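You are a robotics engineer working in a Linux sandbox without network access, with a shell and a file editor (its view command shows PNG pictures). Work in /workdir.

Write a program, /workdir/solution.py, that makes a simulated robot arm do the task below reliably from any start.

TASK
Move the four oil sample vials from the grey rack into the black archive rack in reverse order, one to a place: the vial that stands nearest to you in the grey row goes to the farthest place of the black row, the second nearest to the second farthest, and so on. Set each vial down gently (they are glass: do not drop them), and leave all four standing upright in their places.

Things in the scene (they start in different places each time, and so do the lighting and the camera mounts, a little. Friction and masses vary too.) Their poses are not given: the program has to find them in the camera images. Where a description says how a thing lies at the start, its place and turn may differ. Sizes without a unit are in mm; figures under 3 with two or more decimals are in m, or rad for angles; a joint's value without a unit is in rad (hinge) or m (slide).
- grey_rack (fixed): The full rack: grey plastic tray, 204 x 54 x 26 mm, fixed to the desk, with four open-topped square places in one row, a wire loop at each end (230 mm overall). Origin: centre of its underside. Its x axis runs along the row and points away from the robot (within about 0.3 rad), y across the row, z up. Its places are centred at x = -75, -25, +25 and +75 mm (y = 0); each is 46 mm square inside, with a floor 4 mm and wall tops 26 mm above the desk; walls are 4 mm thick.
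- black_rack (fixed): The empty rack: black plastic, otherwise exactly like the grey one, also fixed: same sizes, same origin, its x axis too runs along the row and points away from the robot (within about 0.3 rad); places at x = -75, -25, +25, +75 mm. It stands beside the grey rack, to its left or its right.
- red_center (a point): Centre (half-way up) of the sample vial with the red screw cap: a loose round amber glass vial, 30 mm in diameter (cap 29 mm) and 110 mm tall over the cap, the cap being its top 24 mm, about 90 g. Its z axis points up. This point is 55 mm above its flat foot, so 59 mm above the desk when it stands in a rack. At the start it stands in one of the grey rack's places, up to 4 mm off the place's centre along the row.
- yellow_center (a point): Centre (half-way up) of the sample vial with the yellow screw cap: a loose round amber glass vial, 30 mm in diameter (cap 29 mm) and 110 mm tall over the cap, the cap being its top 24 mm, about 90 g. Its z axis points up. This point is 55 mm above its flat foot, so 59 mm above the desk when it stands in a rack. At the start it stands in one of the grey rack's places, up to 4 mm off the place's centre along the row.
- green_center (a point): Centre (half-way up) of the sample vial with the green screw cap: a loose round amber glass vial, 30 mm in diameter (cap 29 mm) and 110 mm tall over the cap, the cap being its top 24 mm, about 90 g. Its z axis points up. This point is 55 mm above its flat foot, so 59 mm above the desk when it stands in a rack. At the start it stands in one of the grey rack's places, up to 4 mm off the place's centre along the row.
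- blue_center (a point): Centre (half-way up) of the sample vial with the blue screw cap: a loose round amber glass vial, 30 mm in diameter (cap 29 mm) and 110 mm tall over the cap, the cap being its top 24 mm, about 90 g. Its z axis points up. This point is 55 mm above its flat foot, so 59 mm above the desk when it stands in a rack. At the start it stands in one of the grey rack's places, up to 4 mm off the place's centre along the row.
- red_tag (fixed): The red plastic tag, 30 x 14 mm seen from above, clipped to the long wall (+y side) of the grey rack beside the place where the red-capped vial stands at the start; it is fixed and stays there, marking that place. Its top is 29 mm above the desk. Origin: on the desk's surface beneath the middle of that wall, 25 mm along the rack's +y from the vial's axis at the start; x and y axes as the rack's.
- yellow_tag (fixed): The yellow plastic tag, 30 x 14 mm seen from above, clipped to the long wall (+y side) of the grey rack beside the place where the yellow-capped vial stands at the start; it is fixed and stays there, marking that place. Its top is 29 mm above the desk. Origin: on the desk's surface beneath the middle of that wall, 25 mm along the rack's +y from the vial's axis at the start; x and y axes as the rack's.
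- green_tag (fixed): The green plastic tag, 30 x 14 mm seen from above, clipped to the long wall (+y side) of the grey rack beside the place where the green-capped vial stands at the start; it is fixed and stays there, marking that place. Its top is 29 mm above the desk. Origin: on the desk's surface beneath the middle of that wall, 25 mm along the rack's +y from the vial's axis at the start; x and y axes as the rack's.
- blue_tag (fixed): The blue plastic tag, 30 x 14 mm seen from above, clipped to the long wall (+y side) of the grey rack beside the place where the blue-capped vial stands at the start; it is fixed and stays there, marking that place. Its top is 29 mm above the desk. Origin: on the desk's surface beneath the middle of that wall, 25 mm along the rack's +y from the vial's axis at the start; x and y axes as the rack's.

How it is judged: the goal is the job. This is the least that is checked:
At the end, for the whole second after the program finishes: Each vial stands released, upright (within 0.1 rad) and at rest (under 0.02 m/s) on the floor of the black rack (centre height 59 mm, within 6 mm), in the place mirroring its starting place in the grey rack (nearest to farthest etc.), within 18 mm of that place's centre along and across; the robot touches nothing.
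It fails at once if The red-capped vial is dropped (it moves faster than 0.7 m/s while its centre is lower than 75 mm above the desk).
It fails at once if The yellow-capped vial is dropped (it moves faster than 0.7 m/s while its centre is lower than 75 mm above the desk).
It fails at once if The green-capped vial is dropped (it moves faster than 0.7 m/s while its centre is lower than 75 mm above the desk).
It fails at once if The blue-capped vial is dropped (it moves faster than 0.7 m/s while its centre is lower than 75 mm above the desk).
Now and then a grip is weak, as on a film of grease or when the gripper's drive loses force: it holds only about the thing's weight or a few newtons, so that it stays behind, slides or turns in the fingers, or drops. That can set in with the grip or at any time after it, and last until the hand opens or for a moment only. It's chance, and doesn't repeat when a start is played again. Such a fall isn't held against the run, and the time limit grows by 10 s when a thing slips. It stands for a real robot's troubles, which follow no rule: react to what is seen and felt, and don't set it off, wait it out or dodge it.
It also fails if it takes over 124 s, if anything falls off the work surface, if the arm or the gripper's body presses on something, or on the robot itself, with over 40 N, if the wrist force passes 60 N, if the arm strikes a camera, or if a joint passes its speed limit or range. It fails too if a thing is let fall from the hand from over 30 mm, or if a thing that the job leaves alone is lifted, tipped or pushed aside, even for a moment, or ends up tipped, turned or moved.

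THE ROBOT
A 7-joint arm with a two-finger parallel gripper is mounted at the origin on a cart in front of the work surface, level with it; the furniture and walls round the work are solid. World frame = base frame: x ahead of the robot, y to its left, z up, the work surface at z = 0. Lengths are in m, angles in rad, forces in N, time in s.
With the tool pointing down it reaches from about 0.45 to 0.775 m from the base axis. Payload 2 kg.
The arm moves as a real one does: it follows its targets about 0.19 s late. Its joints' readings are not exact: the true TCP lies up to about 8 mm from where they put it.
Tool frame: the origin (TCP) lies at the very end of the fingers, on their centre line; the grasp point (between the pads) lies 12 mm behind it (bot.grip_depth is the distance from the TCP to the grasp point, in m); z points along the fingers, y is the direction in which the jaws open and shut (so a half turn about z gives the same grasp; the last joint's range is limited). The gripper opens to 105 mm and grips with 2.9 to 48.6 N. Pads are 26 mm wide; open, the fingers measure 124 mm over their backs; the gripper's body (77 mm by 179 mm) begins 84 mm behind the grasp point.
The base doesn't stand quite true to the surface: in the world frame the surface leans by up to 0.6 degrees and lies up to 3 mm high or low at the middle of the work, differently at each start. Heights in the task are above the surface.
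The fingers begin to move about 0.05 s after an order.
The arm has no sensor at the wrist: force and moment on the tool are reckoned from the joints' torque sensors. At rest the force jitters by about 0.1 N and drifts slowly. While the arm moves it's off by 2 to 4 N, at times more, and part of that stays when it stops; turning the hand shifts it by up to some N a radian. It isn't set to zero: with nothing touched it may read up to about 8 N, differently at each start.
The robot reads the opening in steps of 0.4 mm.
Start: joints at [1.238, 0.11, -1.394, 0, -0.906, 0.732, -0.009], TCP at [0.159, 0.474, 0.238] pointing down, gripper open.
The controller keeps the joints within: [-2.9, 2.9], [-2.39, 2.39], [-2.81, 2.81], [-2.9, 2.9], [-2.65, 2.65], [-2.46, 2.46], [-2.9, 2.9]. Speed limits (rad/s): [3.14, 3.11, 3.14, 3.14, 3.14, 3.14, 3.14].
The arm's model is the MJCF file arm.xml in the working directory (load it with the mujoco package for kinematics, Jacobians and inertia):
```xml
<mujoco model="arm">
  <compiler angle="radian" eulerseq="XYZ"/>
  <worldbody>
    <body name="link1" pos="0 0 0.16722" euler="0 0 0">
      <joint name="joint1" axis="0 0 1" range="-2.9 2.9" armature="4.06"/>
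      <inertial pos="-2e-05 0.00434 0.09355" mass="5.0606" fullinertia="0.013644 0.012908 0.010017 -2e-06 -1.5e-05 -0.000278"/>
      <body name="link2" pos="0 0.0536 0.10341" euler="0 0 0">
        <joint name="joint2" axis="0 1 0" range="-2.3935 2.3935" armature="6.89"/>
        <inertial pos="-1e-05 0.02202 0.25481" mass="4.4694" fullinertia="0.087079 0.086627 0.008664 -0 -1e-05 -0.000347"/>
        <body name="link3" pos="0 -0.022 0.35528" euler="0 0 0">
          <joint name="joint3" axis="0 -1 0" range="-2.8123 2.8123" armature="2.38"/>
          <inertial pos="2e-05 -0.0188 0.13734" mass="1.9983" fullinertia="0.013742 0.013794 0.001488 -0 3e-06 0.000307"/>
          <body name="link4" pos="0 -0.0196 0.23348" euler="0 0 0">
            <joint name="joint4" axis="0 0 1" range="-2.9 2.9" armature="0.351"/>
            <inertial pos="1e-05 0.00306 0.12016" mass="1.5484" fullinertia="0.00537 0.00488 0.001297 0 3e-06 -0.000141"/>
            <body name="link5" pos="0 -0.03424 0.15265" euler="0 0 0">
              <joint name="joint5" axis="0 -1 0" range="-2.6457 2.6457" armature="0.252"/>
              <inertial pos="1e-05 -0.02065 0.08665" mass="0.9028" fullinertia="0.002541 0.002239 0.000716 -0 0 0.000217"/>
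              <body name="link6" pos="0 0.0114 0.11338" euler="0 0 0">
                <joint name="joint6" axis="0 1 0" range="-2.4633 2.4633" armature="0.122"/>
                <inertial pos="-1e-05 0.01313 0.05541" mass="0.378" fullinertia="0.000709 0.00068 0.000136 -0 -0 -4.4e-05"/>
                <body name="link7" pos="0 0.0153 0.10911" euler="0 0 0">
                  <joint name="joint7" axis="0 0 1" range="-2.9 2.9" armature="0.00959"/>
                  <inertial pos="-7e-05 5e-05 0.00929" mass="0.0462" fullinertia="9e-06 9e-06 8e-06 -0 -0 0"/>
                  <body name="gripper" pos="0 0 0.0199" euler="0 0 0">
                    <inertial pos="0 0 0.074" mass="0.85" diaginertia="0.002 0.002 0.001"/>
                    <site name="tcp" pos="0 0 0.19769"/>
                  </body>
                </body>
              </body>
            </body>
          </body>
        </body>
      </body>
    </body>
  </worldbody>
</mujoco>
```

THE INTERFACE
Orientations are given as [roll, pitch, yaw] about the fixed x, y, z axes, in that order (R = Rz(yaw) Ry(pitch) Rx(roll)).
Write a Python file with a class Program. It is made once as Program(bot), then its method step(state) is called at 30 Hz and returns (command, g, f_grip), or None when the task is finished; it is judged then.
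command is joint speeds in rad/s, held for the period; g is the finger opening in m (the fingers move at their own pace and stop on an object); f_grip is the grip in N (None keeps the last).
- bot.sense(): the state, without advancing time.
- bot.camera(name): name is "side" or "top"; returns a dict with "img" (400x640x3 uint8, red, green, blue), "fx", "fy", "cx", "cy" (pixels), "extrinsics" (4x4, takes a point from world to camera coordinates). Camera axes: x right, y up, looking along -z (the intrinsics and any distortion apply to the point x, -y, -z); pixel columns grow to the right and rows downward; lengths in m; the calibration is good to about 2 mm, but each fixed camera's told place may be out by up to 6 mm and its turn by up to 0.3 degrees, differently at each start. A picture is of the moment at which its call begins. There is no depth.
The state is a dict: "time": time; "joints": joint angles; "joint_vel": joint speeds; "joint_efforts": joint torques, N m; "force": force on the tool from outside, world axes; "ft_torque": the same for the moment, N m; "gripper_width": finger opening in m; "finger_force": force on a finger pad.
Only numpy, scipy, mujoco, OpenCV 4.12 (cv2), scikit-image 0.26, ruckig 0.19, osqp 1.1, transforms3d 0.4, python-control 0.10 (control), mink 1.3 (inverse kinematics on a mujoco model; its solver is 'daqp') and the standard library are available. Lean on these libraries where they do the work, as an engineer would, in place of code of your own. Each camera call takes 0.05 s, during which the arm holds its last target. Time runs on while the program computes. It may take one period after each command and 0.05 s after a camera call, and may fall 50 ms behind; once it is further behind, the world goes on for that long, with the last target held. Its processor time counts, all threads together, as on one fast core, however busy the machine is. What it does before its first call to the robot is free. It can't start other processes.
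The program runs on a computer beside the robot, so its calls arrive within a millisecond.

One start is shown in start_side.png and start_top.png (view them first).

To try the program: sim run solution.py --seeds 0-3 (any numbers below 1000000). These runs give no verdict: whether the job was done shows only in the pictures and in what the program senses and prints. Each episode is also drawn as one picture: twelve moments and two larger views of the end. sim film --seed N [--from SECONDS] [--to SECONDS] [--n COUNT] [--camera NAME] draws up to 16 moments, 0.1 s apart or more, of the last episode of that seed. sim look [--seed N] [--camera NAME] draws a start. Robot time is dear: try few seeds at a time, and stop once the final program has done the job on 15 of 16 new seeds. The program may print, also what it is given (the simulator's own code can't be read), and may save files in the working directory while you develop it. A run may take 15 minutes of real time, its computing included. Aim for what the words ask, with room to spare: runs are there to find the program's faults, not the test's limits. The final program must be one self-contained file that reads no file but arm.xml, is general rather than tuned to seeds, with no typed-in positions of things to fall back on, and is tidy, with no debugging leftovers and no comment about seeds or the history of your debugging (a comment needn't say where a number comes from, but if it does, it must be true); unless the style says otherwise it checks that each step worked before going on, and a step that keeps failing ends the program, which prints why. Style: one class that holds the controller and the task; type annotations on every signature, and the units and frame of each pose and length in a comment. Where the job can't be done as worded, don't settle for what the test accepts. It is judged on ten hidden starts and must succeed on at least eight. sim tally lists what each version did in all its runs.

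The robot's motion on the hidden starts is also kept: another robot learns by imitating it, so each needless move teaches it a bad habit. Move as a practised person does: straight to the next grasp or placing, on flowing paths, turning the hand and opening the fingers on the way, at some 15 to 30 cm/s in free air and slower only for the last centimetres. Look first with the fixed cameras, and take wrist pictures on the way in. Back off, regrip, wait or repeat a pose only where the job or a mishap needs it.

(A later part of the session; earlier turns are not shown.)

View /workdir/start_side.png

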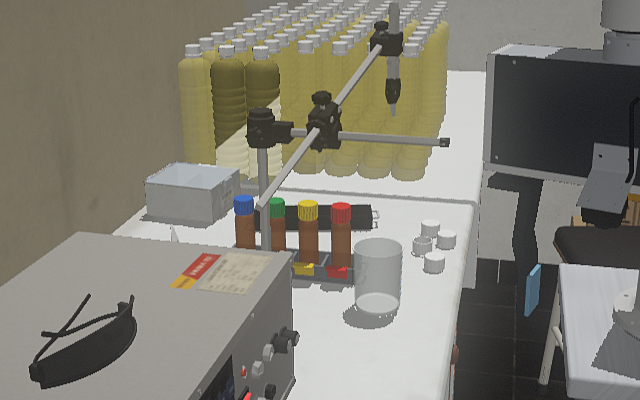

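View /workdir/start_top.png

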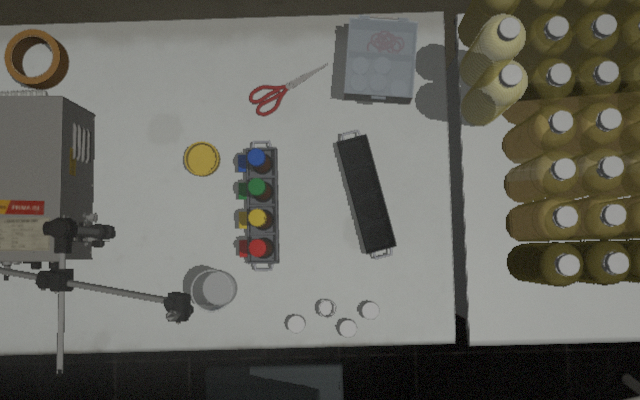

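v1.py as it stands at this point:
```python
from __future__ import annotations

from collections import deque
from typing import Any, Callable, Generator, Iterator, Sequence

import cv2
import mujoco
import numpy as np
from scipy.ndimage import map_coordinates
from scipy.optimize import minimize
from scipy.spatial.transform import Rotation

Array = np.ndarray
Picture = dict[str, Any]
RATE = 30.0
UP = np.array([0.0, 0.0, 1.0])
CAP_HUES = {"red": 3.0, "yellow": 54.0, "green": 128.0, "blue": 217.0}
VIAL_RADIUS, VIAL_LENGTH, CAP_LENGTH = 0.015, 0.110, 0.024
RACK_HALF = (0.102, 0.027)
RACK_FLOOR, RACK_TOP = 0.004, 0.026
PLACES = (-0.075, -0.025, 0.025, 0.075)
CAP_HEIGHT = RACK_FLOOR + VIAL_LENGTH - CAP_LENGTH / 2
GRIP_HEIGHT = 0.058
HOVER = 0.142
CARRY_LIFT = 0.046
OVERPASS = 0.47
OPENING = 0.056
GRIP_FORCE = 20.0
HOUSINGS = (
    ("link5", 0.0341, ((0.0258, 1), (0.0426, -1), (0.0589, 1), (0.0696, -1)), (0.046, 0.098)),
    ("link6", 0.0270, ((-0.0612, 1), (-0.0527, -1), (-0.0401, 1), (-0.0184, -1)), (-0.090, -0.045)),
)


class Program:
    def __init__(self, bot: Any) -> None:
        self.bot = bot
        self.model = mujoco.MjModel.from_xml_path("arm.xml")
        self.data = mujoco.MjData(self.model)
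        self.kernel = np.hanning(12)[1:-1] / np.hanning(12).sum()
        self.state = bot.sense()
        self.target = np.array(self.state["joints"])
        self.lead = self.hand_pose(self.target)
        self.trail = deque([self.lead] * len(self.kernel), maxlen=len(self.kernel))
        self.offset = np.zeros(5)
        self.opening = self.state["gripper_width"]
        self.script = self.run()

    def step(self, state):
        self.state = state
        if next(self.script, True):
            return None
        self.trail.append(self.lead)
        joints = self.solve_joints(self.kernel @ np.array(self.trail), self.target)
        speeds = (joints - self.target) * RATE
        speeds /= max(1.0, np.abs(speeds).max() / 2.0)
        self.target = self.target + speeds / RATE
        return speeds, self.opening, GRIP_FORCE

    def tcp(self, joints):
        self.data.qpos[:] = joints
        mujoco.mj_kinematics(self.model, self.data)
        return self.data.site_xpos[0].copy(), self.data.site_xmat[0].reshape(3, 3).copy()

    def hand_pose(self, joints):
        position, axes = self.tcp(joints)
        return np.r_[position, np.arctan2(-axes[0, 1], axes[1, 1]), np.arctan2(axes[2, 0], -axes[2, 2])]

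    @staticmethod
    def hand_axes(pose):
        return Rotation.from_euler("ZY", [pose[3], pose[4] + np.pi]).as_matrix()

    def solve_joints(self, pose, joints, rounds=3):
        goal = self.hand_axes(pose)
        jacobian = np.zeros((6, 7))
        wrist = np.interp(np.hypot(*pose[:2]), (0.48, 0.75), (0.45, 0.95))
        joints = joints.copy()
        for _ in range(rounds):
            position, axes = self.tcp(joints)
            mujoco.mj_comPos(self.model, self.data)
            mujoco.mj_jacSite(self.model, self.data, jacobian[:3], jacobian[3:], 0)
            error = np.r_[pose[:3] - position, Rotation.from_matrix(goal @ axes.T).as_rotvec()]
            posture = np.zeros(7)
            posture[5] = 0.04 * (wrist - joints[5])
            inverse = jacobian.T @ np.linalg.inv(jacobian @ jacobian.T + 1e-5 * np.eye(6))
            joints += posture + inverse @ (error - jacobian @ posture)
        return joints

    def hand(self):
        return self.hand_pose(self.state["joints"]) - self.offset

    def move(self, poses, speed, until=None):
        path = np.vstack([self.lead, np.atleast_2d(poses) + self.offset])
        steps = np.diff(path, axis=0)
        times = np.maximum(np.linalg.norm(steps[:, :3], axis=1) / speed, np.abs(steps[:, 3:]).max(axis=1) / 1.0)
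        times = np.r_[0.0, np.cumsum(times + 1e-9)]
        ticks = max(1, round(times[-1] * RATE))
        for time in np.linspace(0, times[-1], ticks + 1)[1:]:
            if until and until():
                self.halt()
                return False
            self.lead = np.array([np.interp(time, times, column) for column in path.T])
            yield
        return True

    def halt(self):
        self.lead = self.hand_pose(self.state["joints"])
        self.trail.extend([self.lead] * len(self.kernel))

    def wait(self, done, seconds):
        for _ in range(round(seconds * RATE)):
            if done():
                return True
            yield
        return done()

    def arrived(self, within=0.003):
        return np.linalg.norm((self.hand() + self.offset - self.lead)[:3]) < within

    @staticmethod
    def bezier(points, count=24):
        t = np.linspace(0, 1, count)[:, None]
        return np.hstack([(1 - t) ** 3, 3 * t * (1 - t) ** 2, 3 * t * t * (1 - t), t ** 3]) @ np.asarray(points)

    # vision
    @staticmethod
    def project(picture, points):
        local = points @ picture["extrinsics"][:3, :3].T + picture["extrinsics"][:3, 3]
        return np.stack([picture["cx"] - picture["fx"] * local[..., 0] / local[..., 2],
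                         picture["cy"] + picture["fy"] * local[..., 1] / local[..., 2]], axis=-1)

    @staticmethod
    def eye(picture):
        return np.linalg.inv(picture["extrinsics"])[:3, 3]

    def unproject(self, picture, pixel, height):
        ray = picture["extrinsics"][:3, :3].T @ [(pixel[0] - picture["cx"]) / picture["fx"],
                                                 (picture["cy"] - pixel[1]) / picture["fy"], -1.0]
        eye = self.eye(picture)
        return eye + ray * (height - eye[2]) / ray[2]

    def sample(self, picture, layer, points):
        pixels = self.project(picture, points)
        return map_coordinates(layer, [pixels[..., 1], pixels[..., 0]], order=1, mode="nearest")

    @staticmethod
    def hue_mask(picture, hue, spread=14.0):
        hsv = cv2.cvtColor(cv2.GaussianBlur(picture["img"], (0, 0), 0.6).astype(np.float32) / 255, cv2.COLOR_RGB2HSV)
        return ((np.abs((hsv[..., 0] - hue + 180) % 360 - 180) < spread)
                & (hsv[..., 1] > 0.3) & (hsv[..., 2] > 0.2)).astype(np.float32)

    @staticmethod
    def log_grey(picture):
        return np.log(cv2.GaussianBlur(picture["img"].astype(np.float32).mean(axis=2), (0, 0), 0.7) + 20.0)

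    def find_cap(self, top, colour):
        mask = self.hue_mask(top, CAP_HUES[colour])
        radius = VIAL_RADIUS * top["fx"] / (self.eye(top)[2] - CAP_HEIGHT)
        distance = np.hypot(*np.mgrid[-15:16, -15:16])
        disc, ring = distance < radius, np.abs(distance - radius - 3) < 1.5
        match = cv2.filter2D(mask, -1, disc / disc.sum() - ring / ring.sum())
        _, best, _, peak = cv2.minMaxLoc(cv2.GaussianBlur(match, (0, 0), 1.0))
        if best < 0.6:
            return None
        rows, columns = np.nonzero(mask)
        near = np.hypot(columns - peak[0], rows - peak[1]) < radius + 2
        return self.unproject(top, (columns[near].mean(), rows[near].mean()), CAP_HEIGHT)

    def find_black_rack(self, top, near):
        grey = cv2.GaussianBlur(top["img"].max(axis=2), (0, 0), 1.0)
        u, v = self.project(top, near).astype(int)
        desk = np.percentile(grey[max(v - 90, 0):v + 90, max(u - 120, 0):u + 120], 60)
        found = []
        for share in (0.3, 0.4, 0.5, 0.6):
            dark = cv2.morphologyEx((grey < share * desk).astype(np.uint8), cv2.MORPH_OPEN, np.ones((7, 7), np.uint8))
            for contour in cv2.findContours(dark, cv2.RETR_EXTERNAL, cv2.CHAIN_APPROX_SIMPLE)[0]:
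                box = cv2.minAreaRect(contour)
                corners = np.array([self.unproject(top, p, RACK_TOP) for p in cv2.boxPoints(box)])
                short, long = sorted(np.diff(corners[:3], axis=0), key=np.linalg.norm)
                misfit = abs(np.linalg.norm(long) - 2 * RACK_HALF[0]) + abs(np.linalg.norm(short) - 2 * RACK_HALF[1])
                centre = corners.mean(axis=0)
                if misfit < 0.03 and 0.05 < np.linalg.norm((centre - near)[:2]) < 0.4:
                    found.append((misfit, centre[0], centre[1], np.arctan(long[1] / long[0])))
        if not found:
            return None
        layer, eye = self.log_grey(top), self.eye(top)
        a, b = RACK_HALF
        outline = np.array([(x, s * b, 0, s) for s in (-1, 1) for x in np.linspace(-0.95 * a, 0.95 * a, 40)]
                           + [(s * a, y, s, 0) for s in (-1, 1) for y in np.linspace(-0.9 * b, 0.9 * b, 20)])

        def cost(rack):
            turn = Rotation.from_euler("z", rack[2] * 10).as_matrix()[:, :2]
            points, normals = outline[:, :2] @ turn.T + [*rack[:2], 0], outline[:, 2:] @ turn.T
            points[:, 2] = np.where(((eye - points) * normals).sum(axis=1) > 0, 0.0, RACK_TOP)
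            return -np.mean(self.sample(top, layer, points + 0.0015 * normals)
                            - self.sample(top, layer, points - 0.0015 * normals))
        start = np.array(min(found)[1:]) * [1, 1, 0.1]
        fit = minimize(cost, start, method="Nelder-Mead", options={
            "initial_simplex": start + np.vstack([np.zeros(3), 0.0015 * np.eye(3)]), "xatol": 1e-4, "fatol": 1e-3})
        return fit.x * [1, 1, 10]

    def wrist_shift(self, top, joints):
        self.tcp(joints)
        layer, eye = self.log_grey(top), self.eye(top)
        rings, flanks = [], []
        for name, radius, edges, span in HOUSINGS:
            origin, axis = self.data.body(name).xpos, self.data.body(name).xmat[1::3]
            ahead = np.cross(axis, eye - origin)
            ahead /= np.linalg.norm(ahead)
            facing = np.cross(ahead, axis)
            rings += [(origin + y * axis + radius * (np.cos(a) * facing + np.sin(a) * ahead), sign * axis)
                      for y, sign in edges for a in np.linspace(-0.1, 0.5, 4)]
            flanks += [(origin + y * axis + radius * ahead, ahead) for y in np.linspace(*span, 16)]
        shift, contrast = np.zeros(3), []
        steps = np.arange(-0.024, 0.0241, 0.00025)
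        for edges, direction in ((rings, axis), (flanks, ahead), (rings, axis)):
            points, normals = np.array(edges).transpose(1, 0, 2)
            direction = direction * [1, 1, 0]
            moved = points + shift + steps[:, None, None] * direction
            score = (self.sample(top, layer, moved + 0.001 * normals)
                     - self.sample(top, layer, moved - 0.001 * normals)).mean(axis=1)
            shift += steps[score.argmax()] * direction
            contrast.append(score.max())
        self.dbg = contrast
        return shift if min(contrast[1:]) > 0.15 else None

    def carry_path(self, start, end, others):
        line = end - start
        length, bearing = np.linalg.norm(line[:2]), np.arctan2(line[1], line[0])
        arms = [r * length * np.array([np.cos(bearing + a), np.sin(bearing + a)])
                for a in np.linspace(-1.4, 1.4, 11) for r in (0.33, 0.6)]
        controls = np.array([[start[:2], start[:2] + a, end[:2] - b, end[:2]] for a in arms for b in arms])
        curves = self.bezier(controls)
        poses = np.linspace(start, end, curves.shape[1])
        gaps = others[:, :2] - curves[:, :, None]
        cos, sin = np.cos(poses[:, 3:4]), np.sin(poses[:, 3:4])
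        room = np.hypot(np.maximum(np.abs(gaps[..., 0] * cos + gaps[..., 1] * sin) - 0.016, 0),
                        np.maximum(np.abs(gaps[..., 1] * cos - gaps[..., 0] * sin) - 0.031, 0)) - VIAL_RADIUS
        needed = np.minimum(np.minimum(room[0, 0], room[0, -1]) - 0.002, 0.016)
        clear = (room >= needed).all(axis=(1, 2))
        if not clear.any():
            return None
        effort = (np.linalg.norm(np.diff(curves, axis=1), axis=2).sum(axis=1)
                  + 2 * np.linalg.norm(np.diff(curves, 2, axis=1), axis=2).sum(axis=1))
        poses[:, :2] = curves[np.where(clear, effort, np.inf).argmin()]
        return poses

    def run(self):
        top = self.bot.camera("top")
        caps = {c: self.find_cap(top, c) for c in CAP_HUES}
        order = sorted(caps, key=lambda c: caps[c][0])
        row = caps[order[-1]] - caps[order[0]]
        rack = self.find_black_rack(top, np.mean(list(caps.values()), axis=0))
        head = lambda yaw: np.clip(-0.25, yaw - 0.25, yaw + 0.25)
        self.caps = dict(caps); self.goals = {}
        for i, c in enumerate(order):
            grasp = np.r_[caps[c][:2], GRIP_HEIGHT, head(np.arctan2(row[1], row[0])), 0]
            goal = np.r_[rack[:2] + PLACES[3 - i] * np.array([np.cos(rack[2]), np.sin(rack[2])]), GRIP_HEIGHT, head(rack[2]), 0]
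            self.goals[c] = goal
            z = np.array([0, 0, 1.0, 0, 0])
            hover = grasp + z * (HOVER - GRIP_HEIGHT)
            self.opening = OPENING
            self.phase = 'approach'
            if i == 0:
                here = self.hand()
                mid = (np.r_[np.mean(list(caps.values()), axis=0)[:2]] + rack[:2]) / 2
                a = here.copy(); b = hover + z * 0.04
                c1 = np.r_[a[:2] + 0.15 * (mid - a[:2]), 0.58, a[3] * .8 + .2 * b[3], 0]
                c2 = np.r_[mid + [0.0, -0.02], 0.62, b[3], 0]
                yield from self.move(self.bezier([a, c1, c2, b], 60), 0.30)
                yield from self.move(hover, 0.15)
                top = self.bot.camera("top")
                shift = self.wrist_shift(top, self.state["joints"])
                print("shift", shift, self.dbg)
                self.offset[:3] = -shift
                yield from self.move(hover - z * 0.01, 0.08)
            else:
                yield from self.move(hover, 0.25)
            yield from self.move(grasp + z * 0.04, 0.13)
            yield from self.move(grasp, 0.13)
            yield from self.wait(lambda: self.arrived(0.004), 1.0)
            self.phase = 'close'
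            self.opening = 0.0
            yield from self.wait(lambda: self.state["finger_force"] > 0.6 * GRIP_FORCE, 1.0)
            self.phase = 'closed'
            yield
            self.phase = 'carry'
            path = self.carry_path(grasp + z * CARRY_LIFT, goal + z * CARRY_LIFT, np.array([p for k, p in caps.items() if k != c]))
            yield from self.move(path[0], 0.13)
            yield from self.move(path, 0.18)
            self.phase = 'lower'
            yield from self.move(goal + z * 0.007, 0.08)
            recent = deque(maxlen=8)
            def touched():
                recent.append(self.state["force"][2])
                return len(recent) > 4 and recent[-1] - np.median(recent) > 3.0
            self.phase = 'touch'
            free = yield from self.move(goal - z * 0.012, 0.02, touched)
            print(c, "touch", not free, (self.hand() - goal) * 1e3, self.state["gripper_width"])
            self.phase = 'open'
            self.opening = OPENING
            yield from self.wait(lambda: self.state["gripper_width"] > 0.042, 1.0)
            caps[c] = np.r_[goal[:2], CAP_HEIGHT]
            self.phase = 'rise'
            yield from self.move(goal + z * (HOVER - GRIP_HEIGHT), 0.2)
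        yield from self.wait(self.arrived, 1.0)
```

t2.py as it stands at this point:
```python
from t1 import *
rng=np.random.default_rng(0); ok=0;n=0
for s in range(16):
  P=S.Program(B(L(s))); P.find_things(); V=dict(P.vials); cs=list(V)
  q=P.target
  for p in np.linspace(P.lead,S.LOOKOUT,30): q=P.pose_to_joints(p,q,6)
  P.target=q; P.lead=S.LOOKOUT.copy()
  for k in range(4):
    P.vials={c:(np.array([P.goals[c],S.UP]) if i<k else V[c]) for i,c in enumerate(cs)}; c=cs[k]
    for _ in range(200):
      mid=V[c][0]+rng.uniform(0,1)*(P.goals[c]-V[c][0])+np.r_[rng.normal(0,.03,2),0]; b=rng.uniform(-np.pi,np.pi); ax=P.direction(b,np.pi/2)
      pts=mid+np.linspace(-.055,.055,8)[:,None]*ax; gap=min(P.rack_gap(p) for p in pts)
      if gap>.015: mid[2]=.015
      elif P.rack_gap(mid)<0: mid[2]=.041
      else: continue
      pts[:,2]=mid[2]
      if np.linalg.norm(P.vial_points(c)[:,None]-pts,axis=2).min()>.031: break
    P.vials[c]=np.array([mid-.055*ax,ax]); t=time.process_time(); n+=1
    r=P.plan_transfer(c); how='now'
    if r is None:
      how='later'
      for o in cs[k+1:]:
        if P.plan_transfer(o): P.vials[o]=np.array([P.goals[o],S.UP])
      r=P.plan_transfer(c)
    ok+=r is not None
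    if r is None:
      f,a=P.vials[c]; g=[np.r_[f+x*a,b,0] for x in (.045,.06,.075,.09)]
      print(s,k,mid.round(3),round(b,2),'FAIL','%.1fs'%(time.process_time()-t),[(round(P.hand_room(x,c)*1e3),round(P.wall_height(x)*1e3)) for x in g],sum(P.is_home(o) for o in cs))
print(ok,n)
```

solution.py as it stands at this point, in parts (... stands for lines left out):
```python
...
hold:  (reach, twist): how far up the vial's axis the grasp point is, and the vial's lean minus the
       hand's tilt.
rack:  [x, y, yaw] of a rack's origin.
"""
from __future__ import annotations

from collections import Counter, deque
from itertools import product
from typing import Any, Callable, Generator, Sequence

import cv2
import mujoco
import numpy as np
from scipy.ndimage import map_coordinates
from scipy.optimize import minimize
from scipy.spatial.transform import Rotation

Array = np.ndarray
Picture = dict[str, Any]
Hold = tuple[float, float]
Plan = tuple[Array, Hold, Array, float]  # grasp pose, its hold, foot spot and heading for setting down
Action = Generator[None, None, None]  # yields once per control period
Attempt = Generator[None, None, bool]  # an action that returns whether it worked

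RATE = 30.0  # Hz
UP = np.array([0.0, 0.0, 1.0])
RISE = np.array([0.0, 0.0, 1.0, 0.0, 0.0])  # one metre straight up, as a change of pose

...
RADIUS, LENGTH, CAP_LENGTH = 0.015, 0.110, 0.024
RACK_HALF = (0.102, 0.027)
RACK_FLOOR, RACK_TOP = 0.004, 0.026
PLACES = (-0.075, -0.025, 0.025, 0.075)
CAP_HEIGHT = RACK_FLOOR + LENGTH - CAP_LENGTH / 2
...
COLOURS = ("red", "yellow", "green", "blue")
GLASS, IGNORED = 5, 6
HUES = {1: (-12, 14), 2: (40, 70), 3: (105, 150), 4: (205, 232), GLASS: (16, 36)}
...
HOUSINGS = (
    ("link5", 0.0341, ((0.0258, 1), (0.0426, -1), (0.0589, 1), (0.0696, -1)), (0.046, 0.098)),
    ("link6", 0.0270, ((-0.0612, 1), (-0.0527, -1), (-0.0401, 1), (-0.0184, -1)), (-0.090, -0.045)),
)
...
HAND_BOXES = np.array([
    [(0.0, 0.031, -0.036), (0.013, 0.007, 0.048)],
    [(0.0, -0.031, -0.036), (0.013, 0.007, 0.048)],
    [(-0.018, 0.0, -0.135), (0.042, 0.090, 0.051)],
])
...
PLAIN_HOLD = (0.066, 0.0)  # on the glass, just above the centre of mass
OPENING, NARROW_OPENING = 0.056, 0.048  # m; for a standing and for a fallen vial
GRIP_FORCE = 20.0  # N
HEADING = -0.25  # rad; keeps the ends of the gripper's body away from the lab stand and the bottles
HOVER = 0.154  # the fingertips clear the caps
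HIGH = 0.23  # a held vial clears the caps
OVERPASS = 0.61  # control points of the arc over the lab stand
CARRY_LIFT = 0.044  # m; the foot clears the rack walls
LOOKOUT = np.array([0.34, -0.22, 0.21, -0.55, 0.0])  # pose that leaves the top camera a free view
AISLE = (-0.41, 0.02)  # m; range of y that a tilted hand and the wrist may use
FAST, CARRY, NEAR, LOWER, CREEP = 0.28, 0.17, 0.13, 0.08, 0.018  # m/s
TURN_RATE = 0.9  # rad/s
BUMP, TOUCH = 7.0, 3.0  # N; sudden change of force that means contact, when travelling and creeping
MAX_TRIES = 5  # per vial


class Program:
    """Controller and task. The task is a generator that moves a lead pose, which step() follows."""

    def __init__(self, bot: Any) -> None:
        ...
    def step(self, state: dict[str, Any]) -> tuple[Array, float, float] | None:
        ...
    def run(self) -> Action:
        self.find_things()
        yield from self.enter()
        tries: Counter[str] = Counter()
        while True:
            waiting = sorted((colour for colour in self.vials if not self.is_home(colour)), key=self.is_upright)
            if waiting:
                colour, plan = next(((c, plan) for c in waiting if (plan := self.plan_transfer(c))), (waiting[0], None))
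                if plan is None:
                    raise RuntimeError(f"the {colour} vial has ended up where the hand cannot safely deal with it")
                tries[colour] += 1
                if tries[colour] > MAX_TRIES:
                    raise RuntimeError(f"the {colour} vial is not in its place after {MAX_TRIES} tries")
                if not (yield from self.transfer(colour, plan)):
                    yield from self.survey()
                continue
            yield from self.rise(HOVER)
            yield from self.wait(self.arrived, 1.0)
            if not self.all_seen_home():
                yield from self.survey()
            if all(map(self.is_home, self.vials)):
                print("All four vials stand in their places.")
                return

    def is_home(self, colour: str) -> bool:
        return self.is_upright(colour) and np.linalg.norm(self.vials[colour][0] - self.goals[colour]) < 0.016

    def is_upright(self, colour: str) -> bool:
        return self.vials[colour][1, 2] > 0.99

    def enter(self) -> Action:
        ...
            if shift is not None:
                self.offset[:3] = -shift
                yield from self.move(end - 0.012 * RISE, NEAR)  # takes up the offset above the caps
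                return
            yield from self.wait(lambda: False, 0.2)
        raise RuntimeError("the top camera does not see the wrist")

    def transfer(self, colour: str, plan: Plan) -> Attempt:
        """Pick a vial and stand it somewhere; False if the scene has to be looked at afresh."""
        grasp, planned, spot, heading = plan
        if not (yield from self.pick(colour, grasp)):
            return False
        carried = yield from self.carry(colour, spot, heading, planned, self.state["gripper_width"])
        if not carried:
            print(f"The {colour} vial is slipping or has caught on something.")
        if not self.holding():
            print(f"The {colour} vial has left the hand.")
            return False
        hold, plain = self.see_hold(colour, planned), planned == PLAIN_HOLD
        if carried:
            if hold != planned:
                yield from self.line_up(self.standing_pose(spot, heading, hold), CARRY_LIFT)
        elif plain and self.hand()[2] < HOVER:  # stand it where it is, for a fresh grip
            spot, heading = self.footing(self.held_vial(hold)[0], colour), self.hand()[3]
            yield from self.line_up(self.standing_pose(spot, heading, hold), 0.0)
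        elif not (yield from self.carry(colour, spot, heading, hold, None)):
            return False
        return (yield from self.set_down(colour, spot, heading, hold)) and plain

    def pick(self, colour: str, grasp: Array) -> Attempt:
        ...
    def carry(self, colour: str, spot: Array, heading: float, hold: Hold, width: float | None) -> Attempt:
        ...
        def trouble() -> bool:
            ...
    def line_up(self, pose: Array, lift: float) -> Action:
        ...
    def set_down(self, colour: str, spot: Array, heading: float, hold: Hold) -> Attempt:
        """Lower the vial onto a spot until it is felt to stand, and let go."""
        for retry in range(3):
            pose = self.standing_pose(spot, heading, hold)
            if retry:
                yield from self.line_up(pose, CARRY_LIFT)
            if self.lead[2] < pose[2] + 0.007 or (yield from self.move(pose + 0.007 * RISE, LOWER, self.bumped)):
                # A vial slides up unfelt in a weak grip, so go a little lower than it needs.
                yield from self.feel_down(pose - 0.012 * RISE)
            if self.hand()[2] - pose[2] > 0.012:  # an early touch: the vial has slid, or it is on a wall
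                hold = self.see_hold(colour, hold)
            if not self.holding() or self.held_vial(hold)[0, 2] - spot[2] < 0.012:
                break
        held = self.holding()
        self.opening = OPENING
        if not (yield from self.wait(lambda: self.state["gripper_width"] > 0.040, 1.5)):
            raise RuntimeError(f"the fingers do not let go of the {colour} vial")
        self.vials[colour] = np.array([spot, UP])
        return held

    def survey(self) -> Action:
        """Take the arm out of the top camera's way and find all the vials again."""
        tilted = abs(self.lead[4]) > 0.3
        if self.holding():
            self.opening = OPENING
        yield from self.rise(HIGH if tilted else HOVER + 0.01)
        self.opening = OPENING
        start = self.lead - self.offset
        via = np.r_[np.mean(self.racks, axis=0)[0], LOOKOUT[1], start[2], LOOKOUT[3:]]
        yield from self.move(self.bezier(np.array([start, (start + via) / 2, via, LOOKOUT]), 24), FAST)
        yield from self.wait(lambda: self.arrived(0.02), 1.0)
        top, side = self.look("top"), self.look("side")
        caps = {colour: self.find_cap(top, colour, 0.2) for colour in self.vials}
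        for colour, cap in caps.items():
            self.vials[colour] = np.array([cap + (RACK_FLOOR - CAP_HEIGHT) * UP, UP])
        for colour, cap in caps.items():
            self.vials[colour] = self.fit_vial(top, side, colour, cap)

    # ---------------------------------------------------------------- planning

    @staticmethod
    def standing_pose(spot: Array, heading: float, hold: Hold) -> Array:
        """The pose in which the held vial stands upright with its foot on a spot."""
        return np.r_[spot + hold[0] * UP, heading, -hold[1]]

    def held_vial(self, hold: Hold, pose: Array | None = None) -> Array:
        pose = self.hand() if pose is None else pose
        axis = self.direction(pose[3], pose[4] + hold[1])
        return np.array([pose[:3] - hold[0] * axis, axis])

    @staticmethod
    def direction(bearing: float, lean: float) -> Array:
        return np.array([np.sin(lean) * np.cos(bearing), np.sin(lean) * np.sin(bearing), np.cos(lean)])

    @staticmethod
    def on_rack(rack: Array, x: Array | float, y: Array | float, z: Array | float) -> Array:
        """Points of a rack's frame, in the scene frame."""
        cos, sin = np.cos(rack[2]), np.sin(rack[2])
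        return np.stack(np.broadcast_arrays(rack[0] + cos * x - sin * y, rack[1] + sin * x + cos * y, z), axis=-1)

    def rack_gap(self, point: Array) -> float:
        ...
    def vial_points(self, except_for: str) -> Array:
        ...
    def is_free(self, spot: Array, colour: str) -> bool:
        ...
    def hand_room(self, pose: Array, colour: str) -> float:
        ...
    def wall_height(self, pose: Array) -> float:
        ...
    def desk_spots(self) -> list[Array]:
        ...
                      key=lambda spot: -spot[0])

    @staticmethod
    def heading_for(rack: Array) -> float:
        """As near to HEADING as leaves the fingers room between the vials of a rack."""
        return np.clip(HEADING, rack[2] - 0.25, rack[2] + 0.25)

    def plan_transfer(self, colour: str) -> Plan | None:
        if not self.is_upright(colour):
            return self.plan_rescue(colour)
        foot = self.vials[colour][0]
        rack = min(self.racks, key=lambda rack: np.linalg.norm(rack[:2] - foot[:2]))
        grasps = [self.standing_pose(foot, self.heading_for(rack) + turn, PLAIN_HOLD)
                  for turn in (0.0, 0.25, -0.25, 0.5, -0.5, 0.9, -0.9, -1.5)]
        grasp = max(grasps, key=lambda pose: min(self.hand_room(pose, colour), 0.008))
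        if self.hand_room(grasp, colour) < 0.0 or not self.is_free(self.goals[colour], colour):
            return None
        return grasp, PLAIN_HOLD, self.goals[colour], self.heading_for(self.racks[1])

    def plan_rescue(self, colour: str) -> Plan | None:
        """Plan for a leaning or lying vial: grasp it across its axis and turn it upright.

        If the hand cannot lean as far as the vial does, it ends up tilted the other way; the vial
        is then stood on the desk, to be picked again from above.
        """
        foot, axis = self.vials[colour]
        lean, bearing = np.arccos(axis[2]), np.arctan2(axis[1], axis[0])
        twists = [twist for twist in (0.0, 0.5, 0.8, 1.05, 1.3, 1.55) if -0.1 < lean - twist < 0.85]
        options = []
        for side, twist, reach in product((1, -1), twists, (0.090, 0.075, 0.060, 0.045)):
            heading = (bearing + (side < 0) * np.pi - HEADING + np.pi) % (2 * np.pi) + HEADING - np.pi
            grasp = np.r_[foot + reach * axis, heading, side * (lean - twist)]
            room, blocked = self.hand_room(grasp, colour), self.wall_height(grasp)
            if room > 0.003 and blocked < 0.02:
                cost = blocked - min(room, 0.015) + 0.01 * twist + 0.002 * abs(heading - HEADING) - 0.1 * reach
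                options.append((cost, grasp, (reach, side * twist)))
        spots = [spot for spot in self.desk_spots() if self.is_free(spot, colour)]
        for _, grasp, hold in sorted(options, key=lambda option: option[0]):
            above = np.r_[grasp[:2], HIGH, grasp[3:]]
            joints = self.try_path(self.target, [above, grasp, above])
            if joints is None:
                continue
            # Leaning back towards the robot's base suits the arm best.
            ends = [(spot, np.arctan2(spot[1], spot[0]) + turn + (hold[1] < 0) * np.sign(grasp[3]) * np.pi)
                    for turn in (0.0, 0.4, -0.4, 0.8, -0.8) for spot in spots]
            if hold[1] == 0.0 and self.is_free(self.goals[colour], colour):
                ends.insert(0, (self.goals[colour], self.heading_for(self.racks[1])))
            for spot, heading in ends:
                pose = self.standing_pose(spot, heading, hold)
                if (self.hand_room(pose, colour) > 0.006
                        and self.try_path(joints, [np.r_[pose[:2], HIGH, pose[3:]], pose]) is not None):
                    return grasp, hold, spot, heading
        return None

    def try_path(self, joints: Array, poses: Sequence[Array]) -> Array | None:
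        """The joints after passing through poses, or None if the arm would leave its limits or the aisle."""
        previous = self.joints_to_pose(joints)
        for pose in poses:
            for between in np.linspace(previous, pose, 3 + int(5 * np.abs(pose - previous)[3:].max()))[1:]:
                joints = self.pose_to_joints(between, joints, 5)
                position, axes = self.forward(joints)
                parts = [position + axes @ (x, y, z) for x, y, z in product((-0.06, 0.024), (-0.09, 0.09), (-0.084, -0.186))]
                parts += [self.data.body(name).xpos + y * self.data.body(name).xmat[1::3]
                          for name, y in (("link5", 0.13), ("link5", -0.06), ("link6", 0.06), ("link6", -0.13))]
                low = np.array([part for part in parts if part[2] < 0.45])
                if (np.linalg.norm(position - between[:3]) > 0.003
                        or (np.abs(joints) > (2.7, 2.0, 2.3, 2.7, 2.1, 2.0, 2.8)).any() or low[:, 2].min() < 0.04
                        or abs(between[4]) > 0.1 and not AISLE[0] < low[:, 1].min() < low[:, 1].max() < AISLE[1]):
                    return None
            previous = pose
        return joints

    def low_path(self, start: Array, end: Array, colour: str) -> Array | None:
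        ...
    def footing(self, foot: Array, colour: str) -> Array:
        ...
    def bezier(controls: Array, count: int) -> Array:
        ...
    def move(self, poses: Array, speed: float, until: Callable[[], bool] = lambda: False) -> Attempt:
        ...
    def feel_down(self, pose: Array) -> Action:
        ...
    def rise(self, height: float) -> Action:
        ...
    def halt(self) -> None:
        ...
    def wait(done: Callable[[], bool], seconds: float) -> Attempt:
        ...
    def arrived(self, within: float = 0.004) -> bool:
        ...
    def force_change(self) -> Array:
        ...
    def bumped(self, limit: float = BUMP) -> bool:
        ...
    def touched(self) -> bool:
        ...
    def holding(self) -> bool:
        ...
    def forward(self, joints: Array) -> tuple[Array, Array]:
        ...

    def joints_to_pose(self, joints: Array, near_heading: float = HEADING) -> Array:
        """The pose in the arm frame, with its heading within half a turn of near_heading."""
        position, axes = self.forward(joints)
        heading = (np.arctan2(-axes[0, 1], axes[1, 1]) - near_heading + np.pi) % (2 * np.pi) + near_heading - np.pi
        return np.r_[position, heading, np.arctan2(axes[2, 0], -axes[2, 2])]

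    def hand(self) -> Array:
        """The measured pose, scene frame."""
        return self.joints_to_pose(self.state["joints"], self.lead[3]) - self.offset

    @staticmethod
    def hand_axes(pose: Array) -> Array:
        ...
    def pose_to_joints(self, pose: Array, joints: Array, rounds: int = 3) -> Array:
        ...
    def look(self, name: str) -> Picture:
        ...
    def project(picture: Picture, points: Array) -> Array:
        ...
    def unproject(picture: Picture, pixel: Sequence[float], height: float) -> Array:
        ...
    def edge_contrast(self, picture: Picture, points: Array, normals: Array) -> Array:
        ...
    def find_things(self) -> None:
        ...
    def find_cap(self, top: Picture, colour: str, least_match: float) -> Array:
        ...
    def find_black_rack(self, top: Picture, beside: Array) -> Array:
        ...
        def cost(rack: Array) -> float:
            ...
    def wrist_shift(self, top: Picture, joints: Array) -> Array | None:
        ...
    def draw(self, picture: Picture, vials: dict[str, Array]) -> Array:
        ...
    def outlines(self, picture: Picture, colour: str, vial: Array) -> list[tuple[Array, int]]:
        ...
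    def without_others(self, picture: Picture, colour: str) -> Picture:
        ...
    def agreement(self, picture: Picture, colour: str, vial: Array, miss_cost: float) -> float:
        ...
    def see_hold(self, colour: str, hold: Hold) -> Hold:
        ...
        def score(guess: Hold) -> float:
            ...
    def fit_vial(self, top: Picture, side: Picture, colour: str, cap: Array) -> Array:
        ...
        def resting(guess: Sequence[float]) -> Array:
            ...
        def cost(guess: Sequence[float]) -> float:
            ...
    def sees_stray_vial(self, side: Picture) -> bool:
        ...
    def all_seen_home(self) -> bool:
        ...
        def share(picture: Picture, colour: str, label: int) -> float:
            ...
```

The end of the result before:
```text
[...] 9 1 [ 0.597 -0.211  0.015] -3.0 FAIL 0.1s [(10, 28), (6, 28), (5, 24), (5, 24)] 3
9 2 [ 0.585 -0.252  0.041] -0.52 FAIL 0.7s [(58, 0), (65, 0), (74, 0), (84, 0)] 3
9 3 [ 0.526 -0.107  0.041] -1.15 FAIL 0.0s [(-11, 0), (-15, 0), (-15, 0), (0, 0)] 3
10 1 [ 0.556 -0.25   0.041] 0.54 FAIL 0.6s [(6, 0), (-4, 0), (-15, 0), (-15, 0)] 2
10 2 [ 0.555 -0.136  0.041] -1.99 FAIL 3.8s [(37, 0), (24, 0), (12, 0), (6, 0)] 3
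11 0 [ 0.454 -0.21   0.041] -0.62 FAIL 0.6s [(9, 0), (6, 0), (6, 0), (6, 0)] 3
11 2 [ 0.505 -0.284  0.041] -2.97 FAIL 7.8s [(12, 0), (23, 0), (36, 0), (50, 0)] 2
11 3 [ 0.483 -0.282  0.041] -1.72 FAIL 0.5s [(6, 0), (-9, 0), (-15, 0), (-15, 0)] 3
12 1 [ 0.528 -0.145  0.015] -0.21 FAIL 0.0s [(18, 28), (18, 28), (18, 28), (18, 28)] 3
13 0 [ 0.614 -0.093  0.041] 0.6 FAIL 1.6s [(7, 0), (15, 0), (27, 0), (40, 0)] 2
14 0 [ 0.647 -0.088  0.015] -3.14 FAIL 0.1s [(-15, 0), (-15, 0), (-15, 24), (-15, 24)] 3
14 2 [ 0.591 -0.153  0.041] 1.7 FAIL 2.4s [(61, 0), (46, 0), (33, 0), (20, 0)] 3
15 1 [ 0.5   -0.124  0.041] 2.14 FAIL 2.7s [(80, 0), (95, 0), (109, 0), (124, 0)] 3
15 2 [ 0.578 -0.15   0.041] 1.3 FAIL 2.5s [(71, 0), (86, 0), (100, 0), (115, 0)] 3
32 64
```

```bash
cd /workdir; python - <<'E'
s=open('/workdir/solution.py').read()
def rep(a,b,new):
    global s
    i=s.index(a); j=s.index(b,i); s=s[:i]+new+s[j:]
s=s.replace("Plan = tuple[Array, Hold, Array, float]  # grasp pose, its hold, foot spot and heading for setting down\n","")
rep("                colour, plan = next","                    yield from self.survey()\n                continue",'''                colour, attempt = self.next_attempt(waiting)
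                tries[colour] += 1
                if tries[colour] > MAX_TRIES:
                    raise RuntimeError(f"the {colour} vial is not in its place after {MAX_TRIES} tries")
                if not (yield from attempt):
''')
s=s.replace('''    def is_home(''','''    def next_attempt(self, waiting: Sequence[str]) -> tuple[str, Attempt]:
        """The first of the waiting vials that the hand can do something for, and what to do."""
        for colour in waiting:
            if self.is_upright(colour):
                attempt = self.plan_transfer(colour)
            else:
                attempt = self.plan_rescue(colour) or self.plan_shift(colour)
            if attempt:
                return colour, attempt
        raise RuntimeError(f"the {waiting[0]} vial has ended up where the hand cannot safely deal with it")

    def is_home(''')
s=s.replace('''    def transfer(self, colour: str, plan: Plan) -> Attempt:
        """Pick a vial and stand it somewhere; False if the scene has to be looked at afresh."""
        grasp, planned, spot, heading = plan
''','''    def transfer(self, colour: str, grasp: Array, planned: Hold, spot: Array, heading: float) -> Attempt:
        """Pick a vial and stand it on a spot; False if the scene has to be looked at afresh."""
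''')
s=s.replace('''    def pick(''','''    def shift(self, colour: str, grasp: Array, release: Array) -> Attempt:
        """Lay a lying vial down elsewhere; the scene always has to be looked at afresh."""
        if (yield from self.pick(colour, grasp)):
            path = [np.r_[grasp[:2], HOVER, grasp[3:]], np.r_[release[:2], HOVER, release[3:]], release + 0.04 * RISE]
            yield from self.move(np.array(path), NEAR, lambda: self.bumped() or not self.holding())
            if self.holding():
                yield from self.feel_down(np.r_[self.lead[:2] - self.offset[:2], 0.0, self.lead[3:]])
                yield from self.let_go(colour)
        return False

    def pick(''')
rep("        held = self.holding()","    def survey",'''        held = self.holding()
        yield from self.let_go(colour)
        self.vials[colour] = np.array([spot, UP])
        return held

    def let_go(self, colour: str) -> Action:
        self.opening = OPENING
        if not (yield from self.wait(lambda: self.state["gripper_width"] > 0.040, 1.5)):
            raise RuntimeError(f"the fingers do not let go of the {colour} vial")

''')
s=s.replace('''    def plan_transfer(self, colour: str) -> Plan | None:
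        if not self.is_upright(colour):
            return self.plan_rescue(colour)
''','''    def plan_transfer(self, colour: str) -> Attempt | None:
        """Plan for a standing vial, if its place is free and there is room for the fingers."""
''').replace("return grasp, PLAIN_HOLD, self.goals[colour], self.heading_for(self.racks[1])","return self.transfer(colour, grasp, PLAIN_HOLD, self.goals[colour], self.heading_for(self.racks[1]))")
rep("    def plan_rescue","    def try_path",'''    def fallen_grasps(self, colour: str, twists: Sequence[float]) -> Iterator[tuple[Array, Hold, Array]]:
        """Feasible grasps across a fallen vial, best first: pose, hold, and the joints after lifting."""
        foot, axis = self.vials[colour]
        lean, bearing = np.arccos(axis[2]), np.arctan2(axis[1], axis[0])
        options = []
        for side, twist, reach in product((1, -1), twists, (0.090, 0.070, 0.045)):
            grasp = np.r_[foot + reach * axis, self.wrap(bearing + (side < 0) * np.pi, HEADING), side * (lean - twist)]
            room = self.hand_room(grasp, colour)
            if -0.1 < lean - twist < 0.85 and room > 0.003 and (blocked := self.wall_height(grasp)) < 0.02:
                cost = blocked - min(room, 0.015) + 0.01 * twist + 0.002 * abs(grasp[3] - HEADING) - 0.1 * reach
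                options.append((cost, grasp, (reach, side * twist)))
        for _, grasp, hold in sorted(options, key=lambda option: option[0]):
            above = np.r_[grasp[:2], HIGH, grasp[3:]]
            joints = self.try_path(self.target, [above, grasp, above])
            if joints is not None:
                yield grasp, hold, joints

    def plan_rescue(self, colour: str) -> Attempt | None:
        """Plan for a leaning or lying vial: grasp it across its axis and turn it upright.

        If the hand cannot lean as far as the vial does, it ends up tilted the other way; the vial
        is then stood on the desk, to be picked again from above.
        """
        spots = [spot for spot in self.desk_spots() if self.is_free(spot, colour)]
        for grasp, hold, joints in islice(self.fallen_grasps(colour, (0.0, 0.5, 0.8, 1.05, 1.3)), 6):
            # Leaning back towards the robot's base suits the arm best.
            ends = [(spot, np.arctan2(spot[1], spot[0]) + turn + (hold[1] < 0) * np.sign(grasp[3]) * np.pi)
                    for turn in (0.0, 0.4, -0.4) for spot in spots]
            if hold[1] == 0.0 and self.is_free(self.goals[colour], colour):
                ends.insert(0, (self.goals[colour], self.heading_for(self.racks[1])))
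            for spot, heading in ends:
                pose = self.standing_pose(spot, heading, hold)
                if (self.hand_room(pose, colour) > 0.006
                        and self.try_path(joints, [np.r_[pose[:2], HIGH, pose[3:]], pose]) is not None):
                    return self.transfer(colour, grasp, hold, spot, heading)
        return None

    def plan_shift(self, colour: str) -> Attempt | None:
        """Plan to lay a lying vial along the racks on the desk, where it can be stood up."""
        vial = self.vials[colour]
        lean = np.arccos(vial[1, 2])
        grasp, hold, joints = next(self.fallen_grasps(colour, [lean]), (None, None, None))
        if grasp is None or lean < 1.0:
            return None
        others = self.vial_points(colour)
        spots = sorted(self.desk_spots(), key=lambda spot: -np.abs(others - spot)[:, 1].min())
        for spot, turn in product(spots[:6], (0.0, np.pi)):
            rack = min(self.racks, key=lambda rack: np.linalg.norm(rack[:2] - spot[:2]))
            axis = self.direction(rack[2] + turn, np.pi / 2)
            foot = spot + RADIUS * UP - LENGTH / 2 * axis
            heading = self.wrap(rack[2] + turn + (hold[1] < 0) * np.pi, grasp[3] / 2)
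            release = np.r_[foot + hold[0] * axis, heading, np.sign(hold[1]) * np.pi / 2 - hold[1]]
            if (min(self.rack_gap(foot), self.rack_gap(foot + LENGTH * axis)) > 0.025
                    and self.hand_room(release, colour) > 0.006 and self.try_path(joints, [release]) is not None):
                self.vials[colour] = np.array([foot, axis])
                helps = self.plan_rescue(colour) is not None
                self.vials[colour] = vial
                if helps:
                    return self.shift(colour, grasp, release)
        return None

''')
s=s.replace("        heading = (np.arctan2(-axes[0, 1], axes[1, 1]) - near_heading + np.pi) % (2 * np.pi) + near_heading - np.pi\n","        heading = self.wrap(np.arctan2(-axes[0, 1], axes[1, 1]), near_heading)\n")
s=s.replace('''    def hand(self)''','''    @staticmethod
    def wrap(angle: float, near: float) -> float:
        return (angle - near + np.pi) % (2 * np.pi) + near - np.pi

    def hand(self)''')
s=s.replace("import product","import islice, product").replace("Generator, Sequence","Generator, Iterator, Sequence").replace("MAX_TRIES = 5","MAX_TRIES = 6")
open('/workdir/solution.py','w').write(s)
t=open('t2.py').read().replace("r=P.plan_transfer(c)","r=P.plan_rescue(c) or P.plan_shift(c)").replace("    ok+=r is not None","    ok+=r is not None\n    if r: print('   ',how,r.__name__,'%.1fs'%(time.process_time()-t))")
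open('t2.py','w').write(t)
t=open('tail.py').read()
i=t.index("    def plan_rescue"); j=t.index("    def fault")
t=t[:i]+'''    def next_attempt(s,w):
        c,a=super().next_attempt(w)
        if not s.is_upright(c): s.verbose=True; print('  plan',a.__name__,{k:v for k,v in a.gi_frame.f_locals.items() if k!='self'})
        return c,a
'''+t[j:]
open('tail.py','w').write(t)
E
OMP_NUM_THREADS=1 python t2.py > o; grep -v '^   ' o; grep '^   ' o | sort | uniq -c | awk '{printf "%s ",$0} END{print ""}'
```

```text
0 2 [ 0.624 -0.132  0.041] -1.19 FAIL 0.4s [(43, 0), (29, 0), (17, 0), (8, 0)] 3
1 0 [ 0.543 -0.151  0.015] 2.78 FAIL 0.0s [(-15, 24), (-15, 28), (-15, 24), (-15, 24)] 3
2 0 [ 0.571 -0.33   0.041] -1.45 FAIL 0.2s [(10, 0), (21, 0), (34, 0), (48, 0)] 2
2 1 [ 0.547 -0.304  0.041] -1.92 FAIL 0.3s [(-14, 0), (-14, 0), (-9, 0), (6, 0)] 3
2 2 [ 0.51  -0.238  0.015] 3.01 FAIL 0.0s [(-15, 28), (-15, 28), (-15, 24), (-15, 24)] 3
2 3 [ 0.544 -0.23   0.015] 2.91 FAIL 0.0s [(-15, 0), (-15, 0), (-15, 0), (-15, 0)] 3
3 1 [ 0.539 -0.238  0.015] 2.61 FAIL 0.4s [(-1, 0), (-1, 0), (-6, 0), (-15, 0)] 3
4 3 [ 0.622 -0.149  0.041] 1.88 FAIL 0.7s [(17, 0), (29, 0), (43, 0), (57, 0)] 3
5 0 [ 0.61  -0.111  0.041] 3.12 FAIL 2.9s [(26, 0), (14, 0), (7, 0), (6, 0)] 2
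5 1 [ 0.486 -0.192  0.041] 1.82 FAIL 4.5s [(31, 0), (18, 0), (9, 0), (6, 0)] 3
5 2 [ 0.523 -0.175  0.041] 1.56 FAIL 6.8s [(10, 0), (8, 0), (6, 0), (6, 0)] 3
5 3 [ 0.465 -0.053  0.041] 2.02 FAIL 8.5s [(16, 0), (29, 0), (42, 0), (56, 0)] 3
6 2 [ 0.523 -0.152  0.015] 2.75 FAIL 0.2s [(-14, 0), (-14, 0), (-14, 0), (-14, 24)] 3
7 1 [ 0.603 -0.082  0.041] -0.82 FAIL 0.0s [(-3, 0), (-5, 0), (-5, 0), (1, 0)] 3
8 0 [ 0.491 -0.283  0.041] 0.48 FAIL 0.3s [(17, 0), (8, 0), (6, 0), (6, 0)] 1
8 3 [ 0.616 -0.16   0.041] 2.51 FAIL 2.1s [(35, 0), (42, 0), (52, 0), (58, 0)] 3
9 1 [ 0.597 -0.211  0.015] -3.0 FAIL 0.0s [(10, 28), (6, 28), (5, 24), (5, 24)] 3
9 3 [ 0.526 -0.107  0.041] -1.15 FAIL 0.0s [(-11, 0), (-15, 0), (-15, 0), (0, 0)] 3
11 1 [ 0.461 -0.215  0.041] -1.61 FAIL 2.9s [(26, 0), (14, 0), (7, 0), (6, 0)] 3
11 2 [ 0.505 -0.284  0.041] -2.97 FAIL 2.3s [(12, 0), (23, 0), (36, 0), (50, 0)] 2
11 3 [ 0.483 -0.282  0.041] -1.72 FAIL 3.5s [(6, 0), (-9, 0), (-15, 0), (-15, 0)] 3
12 1 [ 0.528 -0.145  0.015] -0.21 FAIL 0.0s [(18, 28), (18, 28), (18, 28), (18, 28)] 3
13 0 [ 0.614 -0.093  0.041] 0.6 FAIL 0.9s [(7, 0), (15, 0), (27, 0), (40, 0)] 2
15 2 [ 0.578 -0.15   0.041] 1.3 FAIL 0.4s [(71, 0), (86, 0), (100, 0), (115, 0)] 3
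40 64
      2     later shift 0.1s       1     later shift 1.1s       1     later transfer 0.1s       1     later transfer 0.5s       2     now shift 0.1s       4     now shift 0.2s       4     now shift 0.3s       3     now shift 0.4s       1     now shift 0.5s       4     now shift 0.7s       1     now shift 1.2s       1     now shift 1.3s       2     now transfer 0.0s       8     now transfer 0.1s       1     now transfer 0.2s       4     now transfer 0.3s
```

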